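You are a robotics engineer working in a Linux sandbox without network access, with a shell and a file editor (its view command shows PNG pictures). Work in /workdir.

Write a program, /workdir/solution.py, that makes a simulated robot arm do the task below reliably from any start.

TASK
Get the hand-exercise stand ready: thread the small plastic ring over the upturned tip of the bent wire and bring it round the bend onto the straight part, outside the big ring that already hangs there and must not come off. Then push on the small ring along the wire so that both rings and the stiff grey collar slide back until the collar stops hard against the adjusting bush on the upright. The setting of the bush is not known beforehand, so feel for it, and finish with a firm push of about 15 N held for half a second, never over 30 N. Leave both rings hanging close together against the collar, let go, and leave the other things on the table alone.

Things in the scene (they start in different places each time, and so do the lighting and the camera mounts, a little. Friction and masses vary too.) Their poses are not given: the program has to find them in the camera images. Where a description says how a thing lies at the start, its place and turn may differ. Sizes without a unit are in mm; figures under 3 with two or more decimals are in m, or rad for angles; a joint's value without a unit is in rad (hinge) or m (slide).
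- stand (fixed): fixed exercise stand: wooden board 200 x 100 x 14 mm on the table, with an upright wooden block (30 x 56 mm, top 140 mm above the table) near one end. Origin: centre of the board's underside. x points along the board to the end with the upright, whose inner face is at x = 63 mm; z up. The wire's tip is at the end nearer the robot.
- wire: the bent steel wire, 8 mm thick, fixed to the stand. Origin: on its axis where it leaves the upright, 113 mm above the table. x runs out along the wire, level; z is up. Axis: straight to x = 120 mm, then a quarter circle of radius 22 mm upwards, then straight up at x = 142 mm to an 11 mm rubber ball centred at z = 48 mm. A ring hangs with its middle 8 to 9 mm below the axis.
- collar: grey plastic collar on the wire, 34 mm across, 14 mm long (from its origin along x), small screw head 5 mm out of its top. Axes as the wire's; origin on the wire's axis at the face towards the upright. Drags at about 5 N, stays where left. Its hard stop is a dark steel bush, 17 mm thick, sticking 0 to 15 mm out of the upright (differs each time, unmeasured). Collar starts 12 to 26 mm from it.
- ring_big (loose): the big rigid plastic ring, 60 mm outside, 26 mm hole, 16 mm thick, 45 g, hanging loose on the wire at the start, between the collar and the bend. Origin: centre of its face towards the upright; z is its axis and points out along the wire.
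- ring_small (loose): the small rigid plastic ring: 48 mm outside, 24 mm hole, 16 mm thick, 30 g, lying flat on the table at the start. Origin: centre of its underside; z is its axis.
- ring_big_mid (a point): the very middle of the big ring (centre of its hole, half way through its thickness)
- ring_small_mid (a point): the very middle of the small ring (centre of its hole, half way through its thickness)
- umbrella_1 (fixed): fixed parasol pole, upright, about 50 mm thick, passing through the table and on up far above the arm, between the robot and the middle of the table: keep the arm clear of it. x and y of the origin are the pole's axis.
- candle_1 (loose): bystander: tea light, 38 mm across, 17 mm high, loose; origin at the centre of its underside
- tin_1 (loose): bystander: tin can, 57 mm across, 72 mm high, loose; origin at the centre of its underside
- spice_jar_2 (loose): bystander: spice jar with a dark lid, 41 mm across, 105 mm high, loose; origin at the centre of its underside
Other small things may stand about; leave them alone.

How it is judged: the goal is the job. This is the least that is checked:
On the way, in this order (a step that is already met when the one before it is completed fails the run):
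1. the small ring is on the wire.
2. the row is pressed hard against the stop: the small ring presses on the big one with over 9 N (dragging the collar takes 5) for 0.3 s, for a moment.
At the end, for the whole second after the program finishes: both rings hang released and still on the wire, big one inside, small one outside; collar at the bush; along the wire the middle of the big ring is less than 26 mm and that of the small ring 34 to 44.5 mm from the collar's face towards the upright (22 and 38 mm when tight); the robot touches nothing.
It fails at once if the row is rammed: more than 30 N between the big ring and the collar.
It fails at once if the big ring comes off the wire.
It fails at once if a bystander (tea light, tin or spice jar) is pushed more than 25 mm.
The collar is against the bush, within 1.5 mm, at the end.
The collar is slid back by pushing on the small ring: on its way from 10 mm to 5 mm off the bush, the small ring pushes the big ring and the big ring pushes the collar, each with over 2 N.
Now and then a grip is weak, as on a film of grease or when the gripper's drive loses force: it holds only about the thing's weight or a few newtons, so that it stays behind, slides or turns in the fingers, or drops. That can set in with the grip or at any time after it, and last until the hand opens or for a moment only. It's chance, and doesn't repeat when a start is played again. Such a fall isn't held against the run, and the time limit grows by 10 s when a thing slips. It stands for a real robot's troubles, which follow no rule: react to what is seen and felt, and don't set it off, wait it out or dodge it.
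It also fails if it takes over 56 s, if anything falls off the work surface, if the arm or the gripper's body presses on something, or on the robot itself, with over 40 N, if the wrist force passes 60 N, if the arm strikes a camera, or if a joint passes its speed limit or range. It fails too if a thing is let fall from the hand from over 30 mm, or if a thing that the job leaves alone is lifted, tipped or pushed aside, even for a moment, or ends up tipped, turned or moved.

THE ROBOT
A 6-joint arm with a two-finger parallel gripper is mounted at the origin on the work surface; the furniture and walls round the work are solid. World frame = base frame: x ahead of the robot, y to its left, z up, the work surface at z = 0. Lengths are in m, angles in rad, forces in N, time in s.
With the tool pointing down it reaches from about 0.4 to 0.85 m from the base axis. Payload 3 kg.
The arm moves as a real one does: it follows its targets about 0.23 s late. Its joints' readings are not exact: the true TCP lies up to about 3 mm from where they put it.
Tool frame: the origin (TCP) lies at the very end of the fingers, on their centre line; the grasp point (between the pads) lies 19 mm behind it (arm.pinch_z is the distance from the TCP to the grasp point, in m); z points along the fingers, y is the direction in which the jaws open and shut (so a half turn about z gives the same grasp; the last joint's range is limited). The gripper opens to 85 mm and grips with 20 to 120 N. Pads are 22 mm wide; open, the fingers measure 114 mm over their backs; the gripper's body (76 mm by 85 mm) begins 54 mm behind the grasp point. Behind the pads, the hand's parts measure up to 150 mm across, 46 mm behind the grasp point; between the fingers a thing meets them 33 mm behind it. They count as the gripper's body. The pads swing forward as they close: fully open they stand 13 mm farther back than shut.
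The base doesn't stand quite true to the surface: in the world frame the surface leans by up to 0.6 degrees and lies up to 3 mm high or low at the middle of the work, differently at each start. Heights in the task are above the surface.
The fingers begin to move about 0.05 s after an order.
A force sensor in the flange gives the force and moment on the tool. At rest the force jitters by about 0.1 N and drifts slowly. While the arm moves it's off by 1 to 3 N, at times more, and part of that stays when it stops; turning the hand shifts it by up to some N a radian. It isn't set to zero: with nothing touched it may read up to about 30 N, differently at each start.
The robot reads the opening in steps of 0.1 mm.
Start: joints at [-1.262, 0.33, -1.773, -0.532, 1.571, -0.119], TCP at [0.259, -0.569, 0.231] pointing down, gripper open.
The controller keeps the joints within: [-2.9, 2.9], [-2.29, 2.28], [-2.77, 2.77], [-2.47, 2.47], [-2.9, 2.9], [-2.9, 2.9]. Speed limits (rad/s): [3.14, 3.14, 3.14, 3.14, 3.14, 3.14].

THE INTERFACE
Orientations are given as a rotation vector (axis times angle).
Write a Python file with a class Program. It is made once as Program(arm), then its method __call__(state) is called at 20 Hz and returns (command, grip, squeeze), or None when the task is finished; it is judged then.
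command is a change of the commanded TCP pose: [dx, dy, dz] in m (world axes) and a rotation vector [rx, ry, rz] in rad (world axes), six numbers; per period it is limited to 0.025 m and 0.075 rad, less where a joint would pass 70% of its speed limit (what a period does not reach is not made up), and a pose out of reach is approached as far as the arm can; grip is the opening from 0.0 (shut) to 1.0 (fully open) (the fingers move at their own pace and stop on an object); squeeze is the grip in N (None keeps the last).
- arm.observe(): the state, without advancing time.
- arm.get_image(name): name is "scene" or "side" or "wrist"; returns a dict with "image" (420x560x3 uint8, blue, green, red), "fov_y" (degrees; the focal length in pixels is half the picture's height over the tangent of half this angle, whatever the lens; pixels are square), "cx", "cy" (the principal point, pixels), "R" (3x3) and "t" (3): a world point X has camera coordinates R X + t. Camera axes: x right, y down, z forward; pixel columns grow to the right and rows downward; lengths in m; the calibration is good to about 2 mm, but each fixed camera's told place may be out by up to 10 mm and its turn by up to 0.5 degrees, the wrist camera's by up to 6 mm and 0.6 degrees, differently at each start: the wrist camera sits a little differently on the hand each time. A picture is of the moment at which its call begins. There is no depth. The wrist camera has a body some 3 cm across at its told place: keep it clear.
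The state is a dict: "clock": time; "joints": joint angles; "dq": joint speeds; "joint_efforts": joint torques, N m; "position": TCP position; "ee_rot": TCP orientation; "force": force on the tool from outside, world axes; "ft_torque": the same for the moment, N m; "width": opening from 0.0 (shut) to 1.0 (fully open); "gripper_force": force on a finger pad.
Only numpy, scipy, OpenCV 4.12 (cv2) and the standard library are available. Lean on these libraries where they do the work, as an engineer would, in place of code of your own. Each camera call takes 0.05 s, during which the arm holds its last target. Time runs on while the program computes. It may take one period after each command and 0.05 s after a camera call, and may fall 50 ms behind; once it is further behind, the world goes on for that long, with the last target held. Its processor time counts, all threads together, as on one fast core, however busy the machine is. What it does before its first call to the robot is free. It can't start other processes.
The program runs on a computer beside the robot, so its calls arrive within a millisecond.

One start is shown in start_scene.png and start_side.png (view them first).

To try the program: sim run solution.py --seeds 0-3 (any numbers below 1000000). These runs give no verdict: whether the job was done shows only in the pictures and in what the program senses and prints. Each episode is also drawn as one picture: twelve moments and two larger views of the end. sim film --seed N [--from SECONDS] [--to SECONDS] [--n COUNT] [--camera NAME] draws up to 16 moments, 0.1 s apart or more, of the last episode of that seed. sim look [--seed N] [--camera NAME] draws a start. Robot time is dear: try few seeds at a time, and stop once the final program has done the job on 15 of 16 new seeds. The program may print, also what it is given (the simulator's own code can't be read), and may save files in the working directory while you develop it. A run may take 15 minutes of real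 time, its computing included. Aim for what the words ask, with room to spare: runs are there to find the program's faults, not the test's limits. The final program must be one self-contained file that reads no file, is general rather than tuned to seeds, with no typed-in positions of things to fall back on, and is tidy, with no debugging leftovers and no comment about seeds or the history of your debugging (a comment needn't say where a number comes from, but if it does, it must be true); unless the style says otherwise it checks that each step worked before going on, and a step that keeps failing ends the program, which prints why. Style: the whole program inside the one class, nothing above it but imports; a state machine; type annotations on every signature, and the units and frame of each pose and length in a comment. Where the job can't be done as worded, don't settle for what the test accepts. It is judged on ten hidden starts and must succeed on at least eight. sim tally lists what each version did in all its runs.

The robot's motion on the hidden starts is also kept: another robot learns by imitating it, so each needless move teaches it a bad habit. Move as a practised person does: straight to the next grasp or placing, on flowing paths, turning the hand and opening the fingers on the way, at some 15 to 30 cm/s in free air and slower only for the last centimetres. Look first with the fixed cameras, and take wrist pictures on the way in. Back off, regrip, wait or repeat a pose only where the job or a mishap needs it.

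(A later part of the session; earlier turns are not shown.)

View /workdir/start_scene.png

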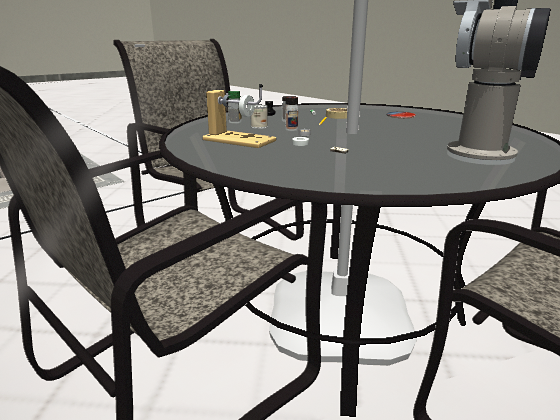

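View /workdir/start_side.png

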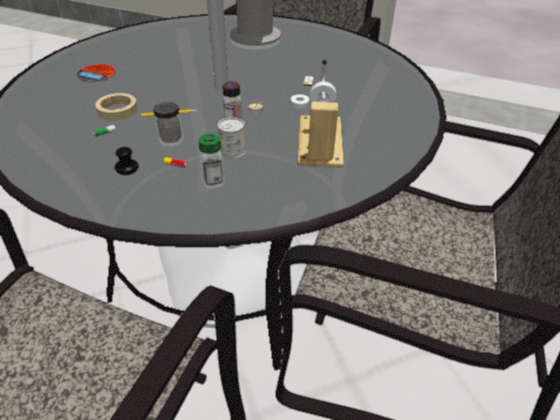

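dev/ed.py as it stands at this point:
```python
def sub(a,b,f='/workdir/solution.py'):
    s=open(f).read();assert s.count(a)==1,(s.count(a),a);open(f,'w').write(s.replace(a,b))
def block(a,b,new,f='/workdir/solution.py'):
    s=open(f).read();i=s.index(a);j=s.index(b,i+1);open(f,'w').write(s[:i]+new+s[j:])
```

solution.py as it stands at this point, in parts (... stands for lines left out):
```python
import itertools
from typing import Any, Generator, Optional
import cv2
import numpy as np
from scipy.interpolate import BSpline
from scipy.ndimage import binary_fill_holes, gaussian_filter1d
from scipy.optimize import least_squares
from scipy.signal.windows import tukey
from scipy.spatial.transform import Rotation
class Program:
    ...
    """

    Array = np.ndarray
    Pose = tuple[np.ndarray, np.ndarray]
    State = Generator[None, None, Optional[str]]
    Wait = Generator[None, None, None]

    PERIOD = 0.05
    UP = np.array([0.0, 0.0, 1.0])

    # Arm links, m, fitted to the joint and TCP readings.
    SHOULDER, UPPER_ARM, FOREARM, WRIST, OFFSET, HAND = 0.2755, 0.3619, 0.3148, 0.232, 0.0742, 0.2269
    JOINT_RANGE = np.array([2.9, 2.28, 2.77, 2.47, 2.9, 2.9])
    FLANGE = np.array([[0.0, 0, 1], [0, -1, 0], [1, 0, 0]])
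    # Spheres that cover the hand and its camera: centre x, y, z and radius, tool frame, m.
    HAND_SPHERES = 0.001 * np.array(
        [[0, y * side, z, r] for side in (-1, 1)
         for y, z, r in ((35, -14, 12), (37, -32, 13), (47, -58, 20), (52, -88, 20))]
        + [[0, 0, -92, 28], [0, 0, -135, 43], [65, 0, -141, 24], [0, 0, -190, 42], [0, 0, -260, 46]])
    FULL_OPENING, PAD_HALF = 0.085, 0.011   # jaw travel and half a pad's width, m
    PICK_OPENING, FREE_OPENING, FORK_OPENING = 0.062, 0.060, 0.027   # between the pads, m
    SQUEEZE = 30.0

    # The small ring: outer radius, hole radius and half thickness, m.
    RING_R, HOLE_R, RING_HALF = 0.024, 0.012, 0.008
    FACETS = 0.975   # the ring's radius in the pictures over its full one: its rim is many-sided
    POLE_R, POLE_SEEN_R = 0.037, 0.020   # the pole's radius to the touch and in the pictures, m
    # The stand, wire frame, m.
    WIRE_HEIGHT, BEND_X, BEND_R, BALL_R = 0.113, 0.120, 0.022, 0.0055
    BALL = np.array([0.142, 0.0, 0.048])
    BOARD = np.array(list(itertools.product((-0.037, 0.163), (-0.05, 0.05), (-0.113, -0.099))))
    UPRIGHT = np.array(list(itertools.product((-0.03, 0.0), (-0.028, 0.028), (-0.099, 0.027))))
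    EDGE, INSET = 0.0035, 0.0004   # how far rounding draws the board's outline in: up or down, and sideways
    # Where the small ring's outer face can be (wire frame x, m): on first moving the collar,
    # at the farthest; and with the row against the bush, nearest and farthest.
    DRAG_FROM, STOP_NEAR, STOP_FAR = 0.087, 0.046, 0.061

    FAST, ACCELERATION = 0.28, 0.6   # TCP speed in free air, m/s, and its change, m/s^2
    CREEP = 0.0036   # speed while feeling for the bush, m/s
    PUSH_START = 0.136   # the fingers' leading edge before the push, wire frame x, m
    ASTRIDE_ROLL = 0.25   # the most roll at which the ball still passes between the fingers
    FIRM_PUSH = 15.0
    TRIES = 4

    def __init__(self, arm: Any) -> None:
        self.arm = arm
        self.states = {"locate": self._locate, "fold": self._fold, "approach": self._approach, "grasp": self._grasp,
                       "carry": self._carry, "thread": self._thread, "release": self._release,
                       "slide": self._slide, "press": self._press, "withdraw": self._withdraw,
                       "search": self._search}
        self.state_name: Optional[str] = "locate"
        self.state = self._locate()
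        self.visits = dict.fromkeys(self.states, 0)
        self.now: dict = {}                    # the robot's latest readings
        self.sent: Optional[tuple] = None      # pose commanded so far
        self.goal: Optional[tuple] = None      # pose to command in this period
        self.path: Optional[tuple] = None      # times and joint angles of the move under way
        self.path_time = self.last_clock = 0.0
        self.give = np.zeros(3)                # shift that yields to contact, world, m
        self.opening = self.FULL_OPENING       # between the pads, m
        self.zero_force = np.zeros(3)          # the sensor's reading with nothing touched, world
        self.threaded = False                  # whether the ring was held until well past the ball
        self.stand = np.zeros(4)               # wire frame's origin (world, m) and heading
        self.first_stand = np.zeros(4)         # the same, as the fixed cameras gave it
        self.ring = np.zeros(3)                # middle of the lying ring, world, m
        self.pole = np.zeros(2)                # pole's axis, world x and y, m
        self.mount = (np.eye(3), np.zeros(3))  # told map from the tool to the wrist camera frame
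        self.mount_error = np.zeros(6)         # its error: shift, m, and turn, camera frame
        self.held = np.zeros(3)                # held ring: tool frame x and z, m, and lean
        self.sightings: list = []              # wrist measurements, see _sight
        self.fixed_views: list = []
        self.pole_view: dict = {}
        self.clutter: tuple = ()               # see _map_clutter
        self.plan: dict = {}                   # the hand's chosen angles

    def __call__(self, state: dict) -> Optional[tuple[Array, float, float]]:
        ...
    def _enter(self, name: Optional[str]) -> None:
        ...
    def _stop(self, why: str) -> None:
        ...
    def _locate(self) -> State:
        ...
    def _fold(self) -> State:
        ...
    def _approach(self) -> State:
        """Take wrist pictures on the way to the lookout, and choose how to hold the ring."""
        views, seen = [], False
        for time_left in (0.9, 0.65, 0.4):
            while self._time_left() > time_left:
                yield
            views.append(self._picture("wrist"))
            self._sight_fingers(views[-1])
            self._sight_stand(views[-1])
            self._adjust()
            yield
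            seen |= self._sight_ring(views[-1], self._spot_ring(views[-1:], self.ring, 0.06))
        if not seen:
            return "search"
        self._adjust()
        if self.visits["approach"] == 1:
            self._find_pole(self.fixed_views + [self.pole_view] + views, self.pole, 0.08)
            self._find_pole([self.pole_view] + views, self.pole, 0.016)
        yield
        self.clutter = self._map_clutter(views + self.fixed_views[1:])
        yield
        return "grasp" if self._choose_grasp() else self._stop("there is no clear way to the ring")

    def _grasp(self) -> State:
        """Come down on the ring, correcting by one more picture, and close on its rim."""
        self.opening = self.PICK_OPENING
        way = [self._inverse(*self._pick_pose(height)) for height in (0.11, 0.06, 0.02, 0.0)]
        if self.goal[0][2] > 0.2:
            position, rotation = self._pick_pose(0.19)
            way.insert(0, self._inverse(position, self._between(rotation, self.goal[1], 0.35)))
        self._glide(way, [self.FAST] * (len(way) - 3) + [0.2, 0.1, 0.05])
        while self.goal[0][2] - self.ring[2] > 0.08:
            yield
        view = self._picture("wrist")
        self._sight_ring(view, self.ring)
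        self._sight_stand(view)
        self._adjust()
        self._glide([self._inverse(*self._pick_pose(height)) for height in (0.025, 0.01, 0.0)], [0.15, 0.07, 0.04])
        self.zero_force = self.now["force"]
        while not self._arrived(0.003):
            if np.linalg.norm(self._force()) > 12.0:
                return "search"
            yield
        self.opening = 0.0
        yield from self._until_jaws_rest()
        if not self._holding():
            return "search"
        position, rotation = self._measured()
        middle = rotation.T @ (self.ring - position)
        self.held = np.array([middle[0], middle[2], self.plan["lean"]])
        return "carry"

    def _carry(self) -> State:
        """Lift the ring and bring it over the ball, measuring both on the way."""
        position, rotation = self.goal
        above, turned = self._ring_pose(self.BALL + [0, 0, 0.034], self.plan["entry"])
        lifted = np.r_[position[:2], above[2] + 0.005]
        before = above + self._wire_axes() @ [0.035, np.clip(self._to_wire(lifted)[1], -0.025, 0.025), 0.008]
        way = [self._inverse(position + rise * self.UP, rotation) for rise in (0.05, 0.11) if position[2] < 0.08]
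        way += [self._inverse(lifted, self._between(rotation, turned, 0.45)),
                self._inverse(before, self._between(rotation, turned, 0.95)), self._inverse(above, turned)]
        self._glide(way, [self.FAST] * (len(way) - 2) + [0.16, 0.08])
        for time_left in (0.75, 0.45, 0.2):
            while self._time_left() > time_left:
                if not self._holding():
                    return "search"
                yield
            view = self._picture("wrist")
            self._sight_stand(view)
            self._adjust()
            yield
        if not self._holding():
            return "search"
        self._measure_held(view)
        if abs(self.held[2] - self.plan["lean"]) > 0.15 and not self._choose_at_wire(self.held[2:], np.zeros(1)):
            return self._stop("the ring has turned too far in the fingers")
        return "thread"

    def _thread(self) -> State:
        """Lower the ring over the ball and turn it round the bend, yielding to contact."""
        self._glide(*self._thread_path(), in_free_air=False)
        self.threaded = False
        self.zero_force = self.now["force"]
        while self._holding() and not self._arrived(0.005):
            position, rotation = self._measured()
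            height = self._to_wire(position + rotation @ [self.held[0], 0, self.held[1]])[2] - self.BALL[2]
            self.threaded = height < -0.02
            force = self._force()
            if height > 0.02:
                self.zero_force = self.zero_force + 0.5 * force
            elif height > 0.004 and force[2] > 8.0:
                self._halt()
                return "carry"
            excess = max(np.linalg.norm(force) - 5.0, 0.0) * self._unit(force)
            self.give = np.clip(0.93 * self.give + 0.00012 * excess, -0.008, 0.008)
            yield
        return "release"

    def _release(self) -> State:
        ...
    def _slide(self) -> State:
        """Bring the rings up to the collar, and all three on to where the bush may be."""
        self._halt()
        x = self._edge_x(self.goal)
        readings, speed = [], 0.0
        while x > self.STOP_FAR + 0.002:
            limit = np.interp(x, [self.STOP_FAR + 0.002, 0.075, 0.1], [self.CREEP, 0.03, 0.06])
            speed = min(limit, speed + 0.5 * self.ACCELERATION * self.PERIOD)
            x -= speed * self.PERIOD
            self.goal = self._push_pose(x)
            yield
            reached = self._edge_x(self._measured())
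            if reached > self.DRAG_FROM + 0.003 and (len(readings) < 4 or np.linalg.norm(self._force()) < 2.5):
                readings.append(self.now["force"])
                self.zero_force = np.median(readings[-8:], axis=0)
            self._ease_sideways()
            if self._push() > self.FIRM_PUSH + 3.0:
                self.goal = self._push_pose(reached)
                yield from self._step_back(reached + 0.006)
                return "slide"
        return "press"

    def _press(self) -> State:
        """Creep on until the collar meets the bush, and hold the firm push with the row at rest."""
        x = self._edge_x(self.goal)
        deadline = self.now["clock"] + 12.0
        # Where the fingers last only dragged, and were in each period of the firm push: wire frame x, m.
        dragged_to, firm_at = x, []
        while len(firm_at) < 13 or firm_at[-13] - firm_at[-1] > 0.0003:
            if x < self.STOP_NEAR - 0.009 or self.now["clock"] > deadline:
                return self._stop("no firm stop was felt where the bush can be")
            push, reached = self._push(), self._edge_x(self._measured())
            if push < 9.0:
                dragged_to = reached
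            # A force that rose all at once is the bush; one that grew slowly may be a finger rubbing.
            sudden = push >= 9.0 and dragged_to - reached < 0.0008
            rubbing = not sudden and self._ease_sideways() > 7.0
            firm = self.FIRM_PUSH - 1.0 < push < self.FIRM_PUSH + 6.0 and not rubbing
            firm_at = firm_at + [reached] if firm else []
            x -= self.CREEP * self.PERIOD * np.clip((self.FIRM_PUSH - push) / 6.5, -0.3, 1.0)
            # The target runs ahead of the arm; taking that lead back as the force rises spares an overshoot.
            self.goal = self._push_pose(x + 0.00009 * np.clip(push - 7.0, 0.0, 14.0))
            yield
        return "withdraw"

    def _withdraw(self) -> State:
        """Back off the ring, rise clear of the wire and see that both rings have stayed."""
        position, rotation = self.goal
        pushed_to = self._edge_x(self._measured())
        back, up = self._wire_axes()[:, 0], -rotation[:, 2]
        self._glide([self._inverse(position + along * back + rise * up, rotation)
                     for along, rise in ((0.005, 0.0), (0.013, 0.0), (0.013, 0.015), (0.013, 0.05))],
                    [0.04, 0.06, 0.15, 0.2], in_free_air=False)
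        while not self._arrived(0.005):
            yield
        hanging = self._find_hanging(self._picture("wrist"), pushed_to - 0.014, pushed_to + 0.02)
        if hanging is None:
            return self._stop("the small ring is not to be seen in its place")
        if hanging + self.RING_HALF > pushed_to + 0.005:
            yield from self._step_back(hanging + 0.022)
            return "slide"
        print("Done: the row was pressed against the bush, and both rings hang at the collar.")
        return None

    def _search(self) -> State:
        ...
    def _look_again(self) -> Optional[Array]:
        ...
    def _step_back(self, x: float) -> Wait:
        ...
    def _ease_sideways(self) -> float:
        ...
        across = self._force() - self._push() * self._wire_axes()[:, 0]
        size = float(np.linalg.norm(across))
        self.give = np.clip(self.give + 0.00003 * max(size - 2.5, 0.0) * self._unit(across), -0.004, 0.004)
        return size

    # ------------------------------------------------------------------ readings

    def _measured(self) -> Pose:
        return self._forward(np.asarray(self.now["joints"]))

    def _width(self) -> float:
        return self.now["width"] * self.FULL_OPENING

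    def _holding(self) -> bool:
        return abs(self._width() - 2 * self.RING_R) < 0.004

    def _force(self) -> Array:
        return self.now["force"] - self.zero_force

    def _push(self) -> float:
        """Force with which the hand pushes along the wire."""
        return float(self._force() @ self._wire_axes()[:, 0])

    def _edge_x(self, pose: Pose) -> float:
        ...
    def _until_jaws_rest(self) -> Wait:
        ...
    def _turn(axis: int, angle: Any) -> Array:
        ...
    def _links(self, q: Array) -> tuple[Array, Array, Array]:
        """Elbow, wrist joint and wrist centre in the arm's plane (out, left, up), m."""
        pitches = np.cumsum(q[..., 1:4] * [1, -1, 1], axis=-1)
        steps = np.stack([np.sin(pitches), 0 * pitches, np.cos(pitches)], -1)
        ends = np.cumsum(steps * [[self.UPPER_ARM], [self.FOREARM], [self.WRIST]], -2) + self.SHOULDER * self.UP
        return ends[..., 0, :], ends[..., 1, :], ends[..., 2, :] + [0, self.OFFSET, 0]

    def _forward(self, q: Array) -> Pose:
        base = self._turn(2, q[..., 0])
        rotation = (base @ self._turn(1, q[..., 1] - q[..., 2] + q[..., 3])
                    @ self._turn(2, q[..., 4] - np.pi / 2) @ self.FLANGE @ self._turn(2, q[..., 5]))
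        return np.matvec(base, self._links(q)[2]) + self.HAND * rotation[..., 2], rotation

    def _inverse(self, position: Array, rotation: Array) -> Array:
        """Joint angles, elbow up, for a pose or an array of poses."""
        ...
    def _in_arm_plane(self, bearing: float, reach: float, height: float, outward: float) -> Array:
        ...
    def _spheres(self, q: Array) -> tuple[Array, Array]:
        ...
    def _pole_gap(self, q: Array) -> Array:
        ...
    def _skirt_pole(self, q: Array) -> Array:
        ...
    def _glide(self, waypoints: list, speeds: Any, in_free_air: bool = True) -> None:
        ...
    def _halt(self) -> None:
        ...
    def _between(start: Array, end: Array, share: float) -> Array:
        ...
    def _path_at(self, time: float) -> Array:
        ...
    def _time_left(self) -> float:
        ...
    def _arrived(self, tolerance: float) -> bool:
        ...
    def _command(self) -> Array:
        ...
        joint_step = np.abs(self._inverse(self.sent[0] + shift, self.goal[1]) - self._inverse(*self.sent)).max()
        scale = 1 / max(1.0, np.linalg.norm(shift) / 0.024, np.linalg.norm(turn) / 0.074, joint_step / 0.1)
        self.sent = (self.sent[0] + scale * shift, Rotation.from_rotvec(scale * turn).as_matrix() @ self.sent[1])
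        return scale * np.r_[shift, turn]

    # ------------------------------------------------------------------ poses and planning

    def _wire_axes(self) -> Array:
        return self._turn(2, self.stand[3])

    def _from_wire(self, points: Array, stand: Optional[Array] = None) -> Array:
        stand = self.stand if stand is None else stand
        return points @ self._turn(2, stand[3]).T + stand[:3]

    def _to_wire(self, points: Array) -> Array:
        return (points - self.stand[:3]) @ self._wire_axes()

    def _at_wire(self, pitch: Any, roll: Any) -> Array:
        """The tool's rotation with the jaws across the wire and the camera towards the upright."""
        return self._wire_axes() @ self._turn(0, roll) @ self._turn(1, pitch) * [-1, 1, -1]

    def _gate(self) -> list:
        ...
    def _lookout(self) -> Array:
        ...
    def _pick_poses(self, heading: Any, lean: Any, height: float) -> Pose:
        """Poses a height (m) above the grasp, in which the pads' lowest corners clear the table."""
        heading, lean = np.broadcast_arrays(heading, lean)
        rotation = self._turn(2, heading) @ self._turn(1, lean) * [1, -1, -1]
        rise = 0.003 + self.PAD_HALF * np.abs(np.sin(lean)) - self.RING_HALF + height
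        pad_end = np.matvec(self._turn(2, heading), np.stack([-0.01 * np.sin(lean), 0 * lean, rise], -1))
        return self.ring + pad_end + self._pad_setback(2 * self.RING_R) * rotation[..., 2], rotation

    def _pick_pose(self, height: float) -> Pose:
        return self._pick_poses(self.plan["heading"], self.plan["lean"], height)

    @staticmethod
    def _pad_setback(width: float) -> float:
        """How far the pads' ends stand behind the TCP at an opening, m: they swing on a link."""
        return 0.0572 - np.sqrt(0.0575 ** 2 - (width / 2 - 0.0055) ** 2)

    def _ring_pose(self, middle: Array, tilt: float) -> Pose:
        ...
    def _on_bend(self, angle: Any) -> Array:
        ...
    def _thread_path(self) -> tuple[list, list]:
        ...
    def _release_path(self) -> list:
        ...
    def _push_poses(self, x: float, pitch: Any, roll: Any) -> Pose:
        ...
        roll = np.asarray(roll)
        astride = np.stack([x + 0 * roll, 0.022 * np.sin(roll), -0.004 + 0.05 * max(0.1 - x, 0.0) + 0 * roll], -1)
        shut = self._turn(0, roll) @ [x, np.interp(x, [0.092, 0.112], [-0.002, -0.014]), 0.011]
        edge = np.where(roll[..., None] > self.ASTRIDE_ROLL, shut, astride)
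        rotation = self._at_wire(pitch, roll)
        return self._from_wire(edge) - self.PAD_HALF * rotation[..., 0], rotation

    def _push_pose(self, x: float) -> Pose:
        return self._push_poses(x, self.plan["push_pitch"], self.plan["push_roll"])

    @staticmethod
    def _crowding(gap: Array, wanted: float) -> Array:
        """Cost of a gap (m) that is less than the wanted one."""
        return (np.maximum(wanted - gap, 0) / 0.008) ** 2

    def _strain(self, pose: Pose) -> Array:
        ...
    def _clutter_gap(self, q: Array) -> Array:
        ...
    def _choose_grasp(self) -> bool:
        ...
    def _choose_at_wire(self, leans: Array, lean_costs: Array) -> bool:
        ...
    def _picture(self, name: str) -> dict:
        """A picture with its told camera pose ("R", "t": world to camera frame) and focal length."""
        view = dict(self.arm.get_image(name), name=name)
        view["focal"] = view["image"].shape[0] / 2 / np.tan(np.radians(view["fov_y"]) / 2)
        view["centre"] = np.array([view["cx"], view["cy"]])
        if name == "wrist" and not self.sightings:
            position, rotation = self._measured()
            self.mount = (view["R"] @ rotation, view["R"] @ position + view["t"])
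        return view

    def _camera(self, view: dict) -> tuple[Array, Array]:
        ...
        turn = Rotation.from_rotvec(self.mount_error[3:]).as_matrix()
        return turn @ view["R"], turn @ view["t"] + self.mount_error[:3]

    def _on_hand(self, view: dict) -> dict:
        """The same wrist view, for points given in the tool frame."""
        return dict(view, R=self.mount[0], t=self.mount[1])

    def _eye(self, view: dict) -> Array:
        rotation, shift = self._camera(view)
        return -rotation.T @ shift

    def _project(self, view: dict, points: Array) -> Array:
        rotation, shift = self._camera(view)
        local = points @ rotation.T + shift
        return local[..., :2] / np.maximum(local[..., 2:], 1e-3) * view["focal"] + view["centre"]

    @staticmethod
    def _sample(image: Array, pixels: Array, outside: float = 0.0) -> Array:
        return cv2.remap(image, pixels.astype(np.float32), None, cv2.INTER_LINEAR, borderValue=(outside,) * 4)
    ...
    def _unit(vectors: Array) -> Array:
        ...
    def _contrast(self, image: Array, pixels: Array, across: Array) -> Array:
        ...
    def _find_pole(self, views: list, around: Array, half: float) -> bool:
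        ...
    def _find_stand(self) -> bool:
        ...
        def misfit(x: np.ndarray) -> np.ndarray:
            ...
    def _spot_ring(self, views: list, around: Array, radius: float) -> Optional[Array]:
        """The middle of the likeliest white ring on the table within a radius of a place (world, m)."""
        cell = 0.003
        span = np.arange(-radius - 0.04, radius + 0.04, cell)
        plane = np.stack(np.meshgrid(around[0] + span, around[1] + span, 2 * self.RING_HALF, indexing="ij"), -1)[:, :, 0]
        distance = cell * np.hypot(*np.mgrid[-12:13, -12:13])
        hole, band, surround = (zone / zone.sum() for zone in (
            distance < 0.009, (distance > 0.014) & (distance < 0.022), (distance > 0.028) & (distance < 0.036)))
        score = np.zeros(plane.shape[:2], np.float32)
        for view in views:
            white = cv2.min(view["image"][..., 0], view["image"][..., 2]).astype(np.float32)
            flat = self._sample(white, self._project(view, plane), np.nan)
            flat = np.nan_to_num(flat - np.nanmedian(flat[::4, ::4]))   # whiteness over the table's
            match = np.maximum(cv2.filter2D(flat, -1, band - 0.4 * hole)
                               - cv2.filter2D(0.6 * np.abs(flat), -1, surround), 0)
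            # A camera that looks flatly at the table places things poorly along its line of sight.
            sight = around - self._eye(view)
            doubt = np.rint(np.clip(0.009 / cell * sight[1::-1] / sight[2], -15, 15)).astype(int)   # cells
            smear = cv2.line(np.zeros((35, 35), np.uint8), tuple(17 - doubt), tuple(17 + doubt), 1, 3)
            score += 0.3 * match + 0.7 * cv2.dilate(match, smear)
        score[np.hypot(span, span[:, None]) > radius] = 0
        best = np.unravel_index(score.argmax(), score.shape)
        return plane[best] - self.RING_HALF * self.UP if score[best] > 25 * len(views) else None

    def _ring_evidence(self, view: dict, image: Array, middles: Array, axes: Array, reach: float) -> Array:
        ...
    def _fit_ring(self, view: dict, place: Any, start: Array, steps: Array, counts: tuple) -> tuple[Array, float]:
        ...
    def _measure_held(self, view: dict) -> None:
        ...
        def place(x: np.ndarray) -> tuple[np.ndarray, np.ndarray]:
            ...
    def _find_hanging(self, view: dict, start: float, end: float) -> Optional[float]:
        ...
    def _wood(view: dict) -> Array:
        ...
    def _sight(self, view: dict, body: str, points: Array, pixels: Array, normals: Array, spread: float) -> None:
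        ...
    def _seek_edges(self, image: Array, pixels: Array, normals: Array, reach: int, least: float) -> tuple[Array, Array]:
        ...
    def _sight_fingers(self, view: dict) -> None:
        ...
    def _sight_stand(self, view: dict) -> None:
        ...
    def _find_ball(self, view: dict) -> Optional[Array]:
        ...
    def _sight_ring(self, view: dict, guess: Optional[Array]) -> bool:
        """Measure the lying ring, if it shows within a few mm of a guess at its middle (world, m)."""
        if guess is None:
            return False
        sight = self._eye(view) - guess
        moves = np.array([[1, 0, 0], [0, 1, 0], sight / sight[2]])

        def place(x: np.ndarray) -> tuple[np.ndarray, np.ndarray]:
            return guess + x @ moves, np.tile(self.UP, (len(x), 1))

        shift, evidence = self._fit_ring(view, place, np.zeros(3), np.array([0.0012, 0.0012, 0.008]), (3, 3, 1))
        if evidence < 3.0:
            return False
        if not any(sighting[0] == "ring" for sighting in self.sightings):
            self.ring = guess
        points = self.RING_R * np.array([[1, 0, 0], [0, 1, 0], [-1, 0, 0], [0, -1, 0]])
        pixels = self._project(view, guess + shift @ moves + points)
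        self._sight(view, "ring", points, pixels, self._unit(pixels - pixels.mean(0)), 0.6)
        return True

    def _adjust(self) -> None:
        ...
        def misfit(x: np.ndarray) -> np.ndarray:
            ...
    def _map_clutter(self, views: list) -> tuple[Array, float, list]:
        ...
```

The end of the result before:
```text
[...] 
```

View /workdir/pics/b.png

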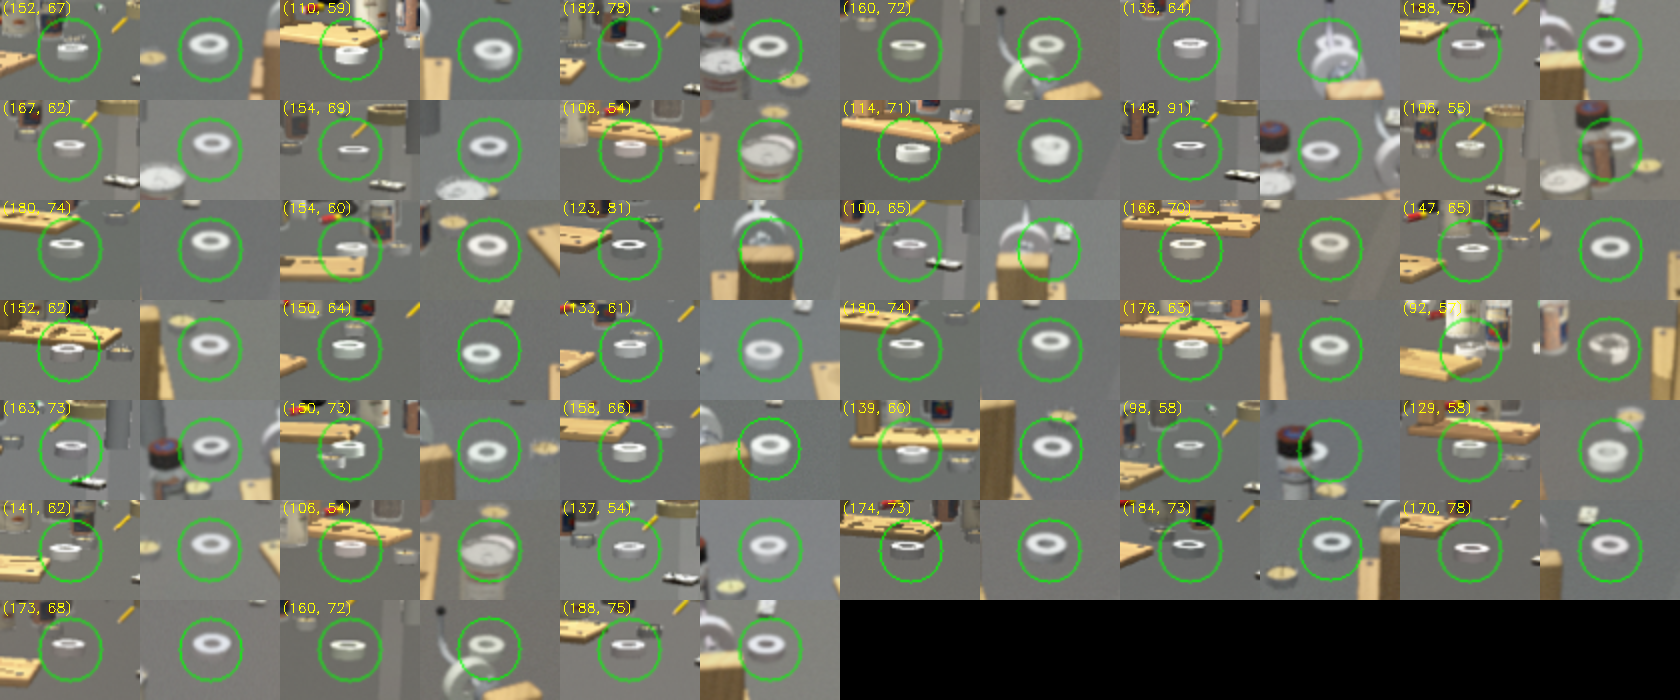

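```bash
cd /workdir/dev; cat > e22.py <<'E'
from ed import *
sub("score[best] > 25 * len(views)","score[best] > 35 * len(views)")
sub("if evidence < 3.0:","if evidence < 4.0:")
sub("self._spot_ring(views[-1:], self.ring, 0.06)","self._spot_ring(views[-1:], self.ring, 0.15)")
sub("    PERIOD = 0.05\n","    PERIOD = 0.05   # of the control loop, s\n")
sub("    SQUEEZE = 30.0\n","    SQUEEZE = 30.0   # N\n")
sub("    FIRM_PUSH = 15.0\n    TRIES = 4\n","    FIRM_PUSH = 15.0   # N\n    TRIES = 4   # how often a state may be entered\n")
sub("    JOINT_RANGE = np.array([2.9, 2.28, 2.77, 2.47, 2.9, 2.9])\n    FLANGE = np.array([[0.0, 0, 1], [0, -1, 0], [1, 0, 0]])\n",
    "    JOINT_RANGE = np.array([2.9, 2.28, 2.77, 2.47, 2.9, 2.9])   # either way, rad\n    FLANGE = np.array([[0.0, 0, 1], [0, -1, 0], [1, 0, 0]])     # the tool's axes in the last link's frame\n")
sub("# how far rounding draws the board's outline in: up or down, and sideways","# how far rounding draws the board's outline in: in height and sideways, m")
sub("ball still passes between the fingers\n","ball still passes between the fingers, rad\n")
sub("# pose commanded so far","# pose commanded so far, world, m")
sub("# pose to command in this period","# pose to command in this period, world, m")
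sub("# times and joint angles of the move under way","# times, joint angles and speeds of the move under way")
sub("        self.path_time = self.last_clock = 0.0\n","        self.path_time = self.last_clock = 0.0  # time along that move, and of the last command, s\n")
sub("        self.fixed_views: list = []\n        self.pole_view: dict = {}\n","        self.fixed_views: list = []            # latest pictures from the fixed cameras\n        self.pole_view: dict = {}              # wrist picture taken while passing the pole\n")
sub("# the hand's chosen angles","# the hand's chosen angles, rad")
sub("nothing touched, world\n","nothing touched, world, N\n")
sub('''self.states = {"locate": self._locate, "fold": self._fold, "approach": self._approach, "grasp": self._grasp,
                       "carry": self._carry, "thread": self._thread, "release": self._release,
                       "slide": self._slide, "press": self._press, "withdraw": self._withdraw,
                       "search": self._search}''','''self.states = {"locate": self._locate, "fold": self._fold, "approach": self._approach,
                       "grasp": self._grasp, "carry": self._carry, "thread": self._thread,
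                       "release": self._release, "slide": self._slide, "press": self._press,
                       "withdraw": self._withdraw, "search": self._search}''')
sub('''        """Lift the ring and bring it over the ball, measuring both on the way."""
''','''        """Lift the ring and bring it over the ball, measuring both on the way."""
        # TCP positions, world, m: at the grasp, over the ball, at full height and just short of the ball.
''')
sub("        x = self._edge_x(self.goal)\n        readings","        x = self._edge_x(self.goal)   # wire frame, m\n        readings")
sub("        x = self._edge_x(self.goal)\n        deadline","        x = self._edge_x(self.goal)   # wire frame, m\n        deadline")
sub("        pushed_to = self._edge_x(self._measured())\n","        pushed_to = self._edge_x(self._measured())   # wire frame x, m\n")
sub("        middle = rotation.T @ (self.ring - position)\n","        middle = rotation.T @ (self.ring - position)   # tool frame, m\n")
sub('''            height = self._to_wire(position + rotation @ [self.held[0], 0, self.held[1]])[2] - self.BALL[2]
''','''            middle = self._to_wire(position + rotation @ [self.held[0], 0, self.held[1]])   # wire frame, m
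            height = middle[2] - self.BALL[2]
''')
sub('''    def _measured(self) -> Pose:
''','''    def _measured(self) -> Pose:
        """The tool's pose by the joint readings, world, m."""
''')
sub('''    def _width(self) -> float:
''','''    def _width(self) -> float:
        """The opening between the pads, m."""
''')
sub('''    def _force(self) -> Array:
''','''    def _force(self) -> Array:
        """Contact force on the tool, world, N."""
''')
sub('''    def _forward(self, q: Array) -> Pose:
''','''    def _forward(self, q: Array) -> Pose:
        """The tool's pose (world, m) for joint angles, or for an array of them."""
''')
sub('''    def _wire_axes(self) -> Array:
''','''    def _wire_axes(self) -> Array:
        """The wire frame's axes as columns, world."""
''')
sub('''stand: Optional[Array] = None) -> Array:
''','''stand: Optional[Array] = None) -> Array:
        """Points from the wire frame to the world, m."""
''')
sub('''    def _to_wire(self, points: Array) -> Array:
''','''    def _to_wire(self, points: Array) -> Array:
        """Points from the world to the wire frame, m."""
''')
sub('''    def _pick_pose(self, height: float) -> Pose:
''','''    def _pick_pose(self, height: float) -> Pose:
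        """The planned pose (world, m) a height (m) above the grasp."""
''')
sub('''    def _push_pose(self, x: float) -> Pose:
''','''    def _push_pose(self, x: float) -> Pose:
        """The planned pose (world, m) with the fingers' leading edge at x (wire frame, m)."""
''')
sub('''    def _eye(self, view: dict) -> Array:
''','''    def _eye(self, view: dict) -> Array:
        """Where the camera is, in the view's frame, m."""
''')
sub('''    def _project(self, view: dict, points: Array) -> Array:
''','''    def _project(self, view: dict, points: Array) -> Array:
        """The pixels at which points (the view's frame, m) appear."""
''')
sub('''        """A picture with its told camera pose ("R", "t": world to camera frame) and focal length."""''','''        """A view: a picture with its focal length and told pose ("R", "t": world to camera frame, m)."""''')
E
python3 e22.py; cd ..; awk 'length>120{print NR": "length": "$0}' solution.py; python3 - <<'E'
import ast
t=ast.parse(open('/workdir/solution.py').read())
print([type(n).__name__ for n in t.body])
for n in ast.walk(t):
    if isinstance(n,ast.FunctionDef):
        if n.returns is None or any(a.annotation is None and a.arg!='self' for a in n.args.args): print('ann',n.name)
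src=open('/workdir/solution.py').read()
import re
for n in re.findall(r'def (_\w+)',src)+re.findall(r'\b([A-Z][A-Z_]{2,})\b',src):
    if len(re.findall(r'\b'+n+r'\b',src))<2: print('once',n,end='; ')
E
grep -n -i "seed\|dbg\|debug\|print" solution.py
```

```text
739: 123:                 + sum(self._strain(self._push_poses(x, push, push_roll)) for x in (self.PUSH_START, 0.09, self.STOP_NEAR)))
809: 126:             strip = self._sample(cv2.GaussianBlur(image.astype(np.float32), (0, 0), 0.8), self._project(view, points), np.nan)
864: 121:         plane = np.stack(np.meshgrid(around[0] + span, around[1] + span, 2 * self.RING_HALF, indexing="ij"), -1)[:, :, 0]
973: 124:         points = np.array([[x, side * width / 2, z - self._pad_setback(width)] for side in (-1, 1) for x, z, _, _ in marks])
993: 124:         normals *= np.sign(np.vecdot(normals, self._project(view, self._from_wire(points + 0.001 * out)) - pixels))[:, None]
1059: 123:         fit = least_squares(misfit, np.r_[self.mount_error, self.stand, self.ring], x_scale=spread, max_nfev=12, ftol=1e-3)
1088: 122:             solid = cv2.morphologyEx(binary_fill_holes(cells).astype(np.uint8), cv2.MORPH_OPEN, np.ones((3, 3), np.uint8))
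['Import', 'ImportFrom', 'Import', 'Import', 'ImportFrom', 'ImportFrom', 'ImportFrom', 'ImportFrom', 'ImportFrom', 'ClassDef']
once __init__; once __call__; once INTER_LINEAR; 125:        print(f"Stopped in '{self.state_name}': {why}.")
343:        print("Done: the row was pressed against the bush, and both rings hang at the collar.")
```

```bash
cd /workdir/dev; cat > e23.py <<'E'
from ed import *
sub("+ sum(self._strain(self._push_poses(x, push, push_roll)) for x in (self.PUSH_START, 0.09, self.STOP_NEAR)))","+ sum(self._strain(self._push_poses(x, push, push_roll))\n                      for x in (self.PUSH_START, 0.09, self.STOP_NEAR)))")
sub("            strip = self._sample(cv2.GaussianBlur(image.astype(np.float32), (0, 0), 0.8), self._project(view, points), np.nan)","            image = cv2.GaussianBlur(image.astype(np.float32), (0, 0), 0.8)\n            strip = self._sample(image, self._project(view, points), np.nan)")
sub('''        plane = np.stack(np.meshgrid(around[0] + span, around[1] + span, 2 * self.RING_HALF, indexing="ij"), -1)[:, :, 0]''','''        grid = np.meshgrid(around[0] + span, around[1] + span, 2 * self.RING_HALF, indexing="ij")
        plane = np.stack(grid, -1)[:, :, 0]   # of the ring's top, world, m''')
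sub("z - self._pad_setback(width)] for side in (-1, 1) for x, z, _, _ in marks])","z - self._pad_setback(width)]\n                           for side in (-1, 1) for x, z, _, _ in marks])")
sub("        normals *= np.sign(np.vecdot(normals, self._project(view, self._from_wire(points + 0.001 * out)) - pixels))[:, None]","        outward = self._project(view, self._from_wire(points + 0.001 * out)) - pixels\n        normals *= np.sign(np.vecdot(normals, outward))[:, None]")
sub("        fit = least_squares(misfit, np.r_[self.mount_error, self.stand, self.ring], x_scale","        start = np.r_[self.mount_error, self.stand, self.ring]\n        fit = least_squares(misfit, start, x_scale")
sub("            solid = cv2.morphologyEx(binary_fill_holes(cells).astype(np.uint8), cv2.MORPH_OPEN,","            filled = binary_fill_holes(cells).astype(np.uint8)\n            solid = cv2.morphologyEx(filled, cv2.MORPH_OPEN,")
E
python3 e23.py; cd ..; awk 'length>120' solution.py; sim run solution.py --seeds 100-103
```

```text
seed 100: ran (19.35 s)
  peaks (forces smoothed over 0.04 s; joint_speed as a share of its limit): {'wrist_N': 17.06, 'joint_speed': 0.41}
  printed:
    Done: the row was pressed against the bush, and both rings hang at the collar.
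seed 101: ran (22.15 s)
  peaks (forces smoothed over 0.04 s; joint_speed as a share of its limit): {'wrist_N': 18.59, 'joint_speed': 0.41}
  printed:
    Done: the row was pressed against the bush, and both rings hang at the collar.
seed 102: ran (20.05 s)
  peaks (forces smoothed over 0.04 s; joint_speed as a share of its limit): {'wrist_N': 16.17, 'joint_speed': 0.4}
  printed:
    Done: the row was pressed against the bush, and both rings hang at the collar.
seed 103: ran (26.45 s)
  peaks (forces smoothed over 0.04 s; joint_speed as a share of its limit): {'wrist_N': 15.6, 'joint_speed': 0.41}
  printed:
    Done: the row was pressed against the bush, and both rings hang at the collar.
seed 100 drawn, picture: /workdir/pics/film_72_100.png
seed 101 drawn, picture: /workdir/pics/film_72_101.png
seed 102 drawn, picture: /workdir/pics/film_72_102.png
seed 103 drawn, picture: /workdir/pics/film_72_103.png
4 run
```

View /workdir/pics/film_72_103.png

View /workdir/pics/film_72_101.png

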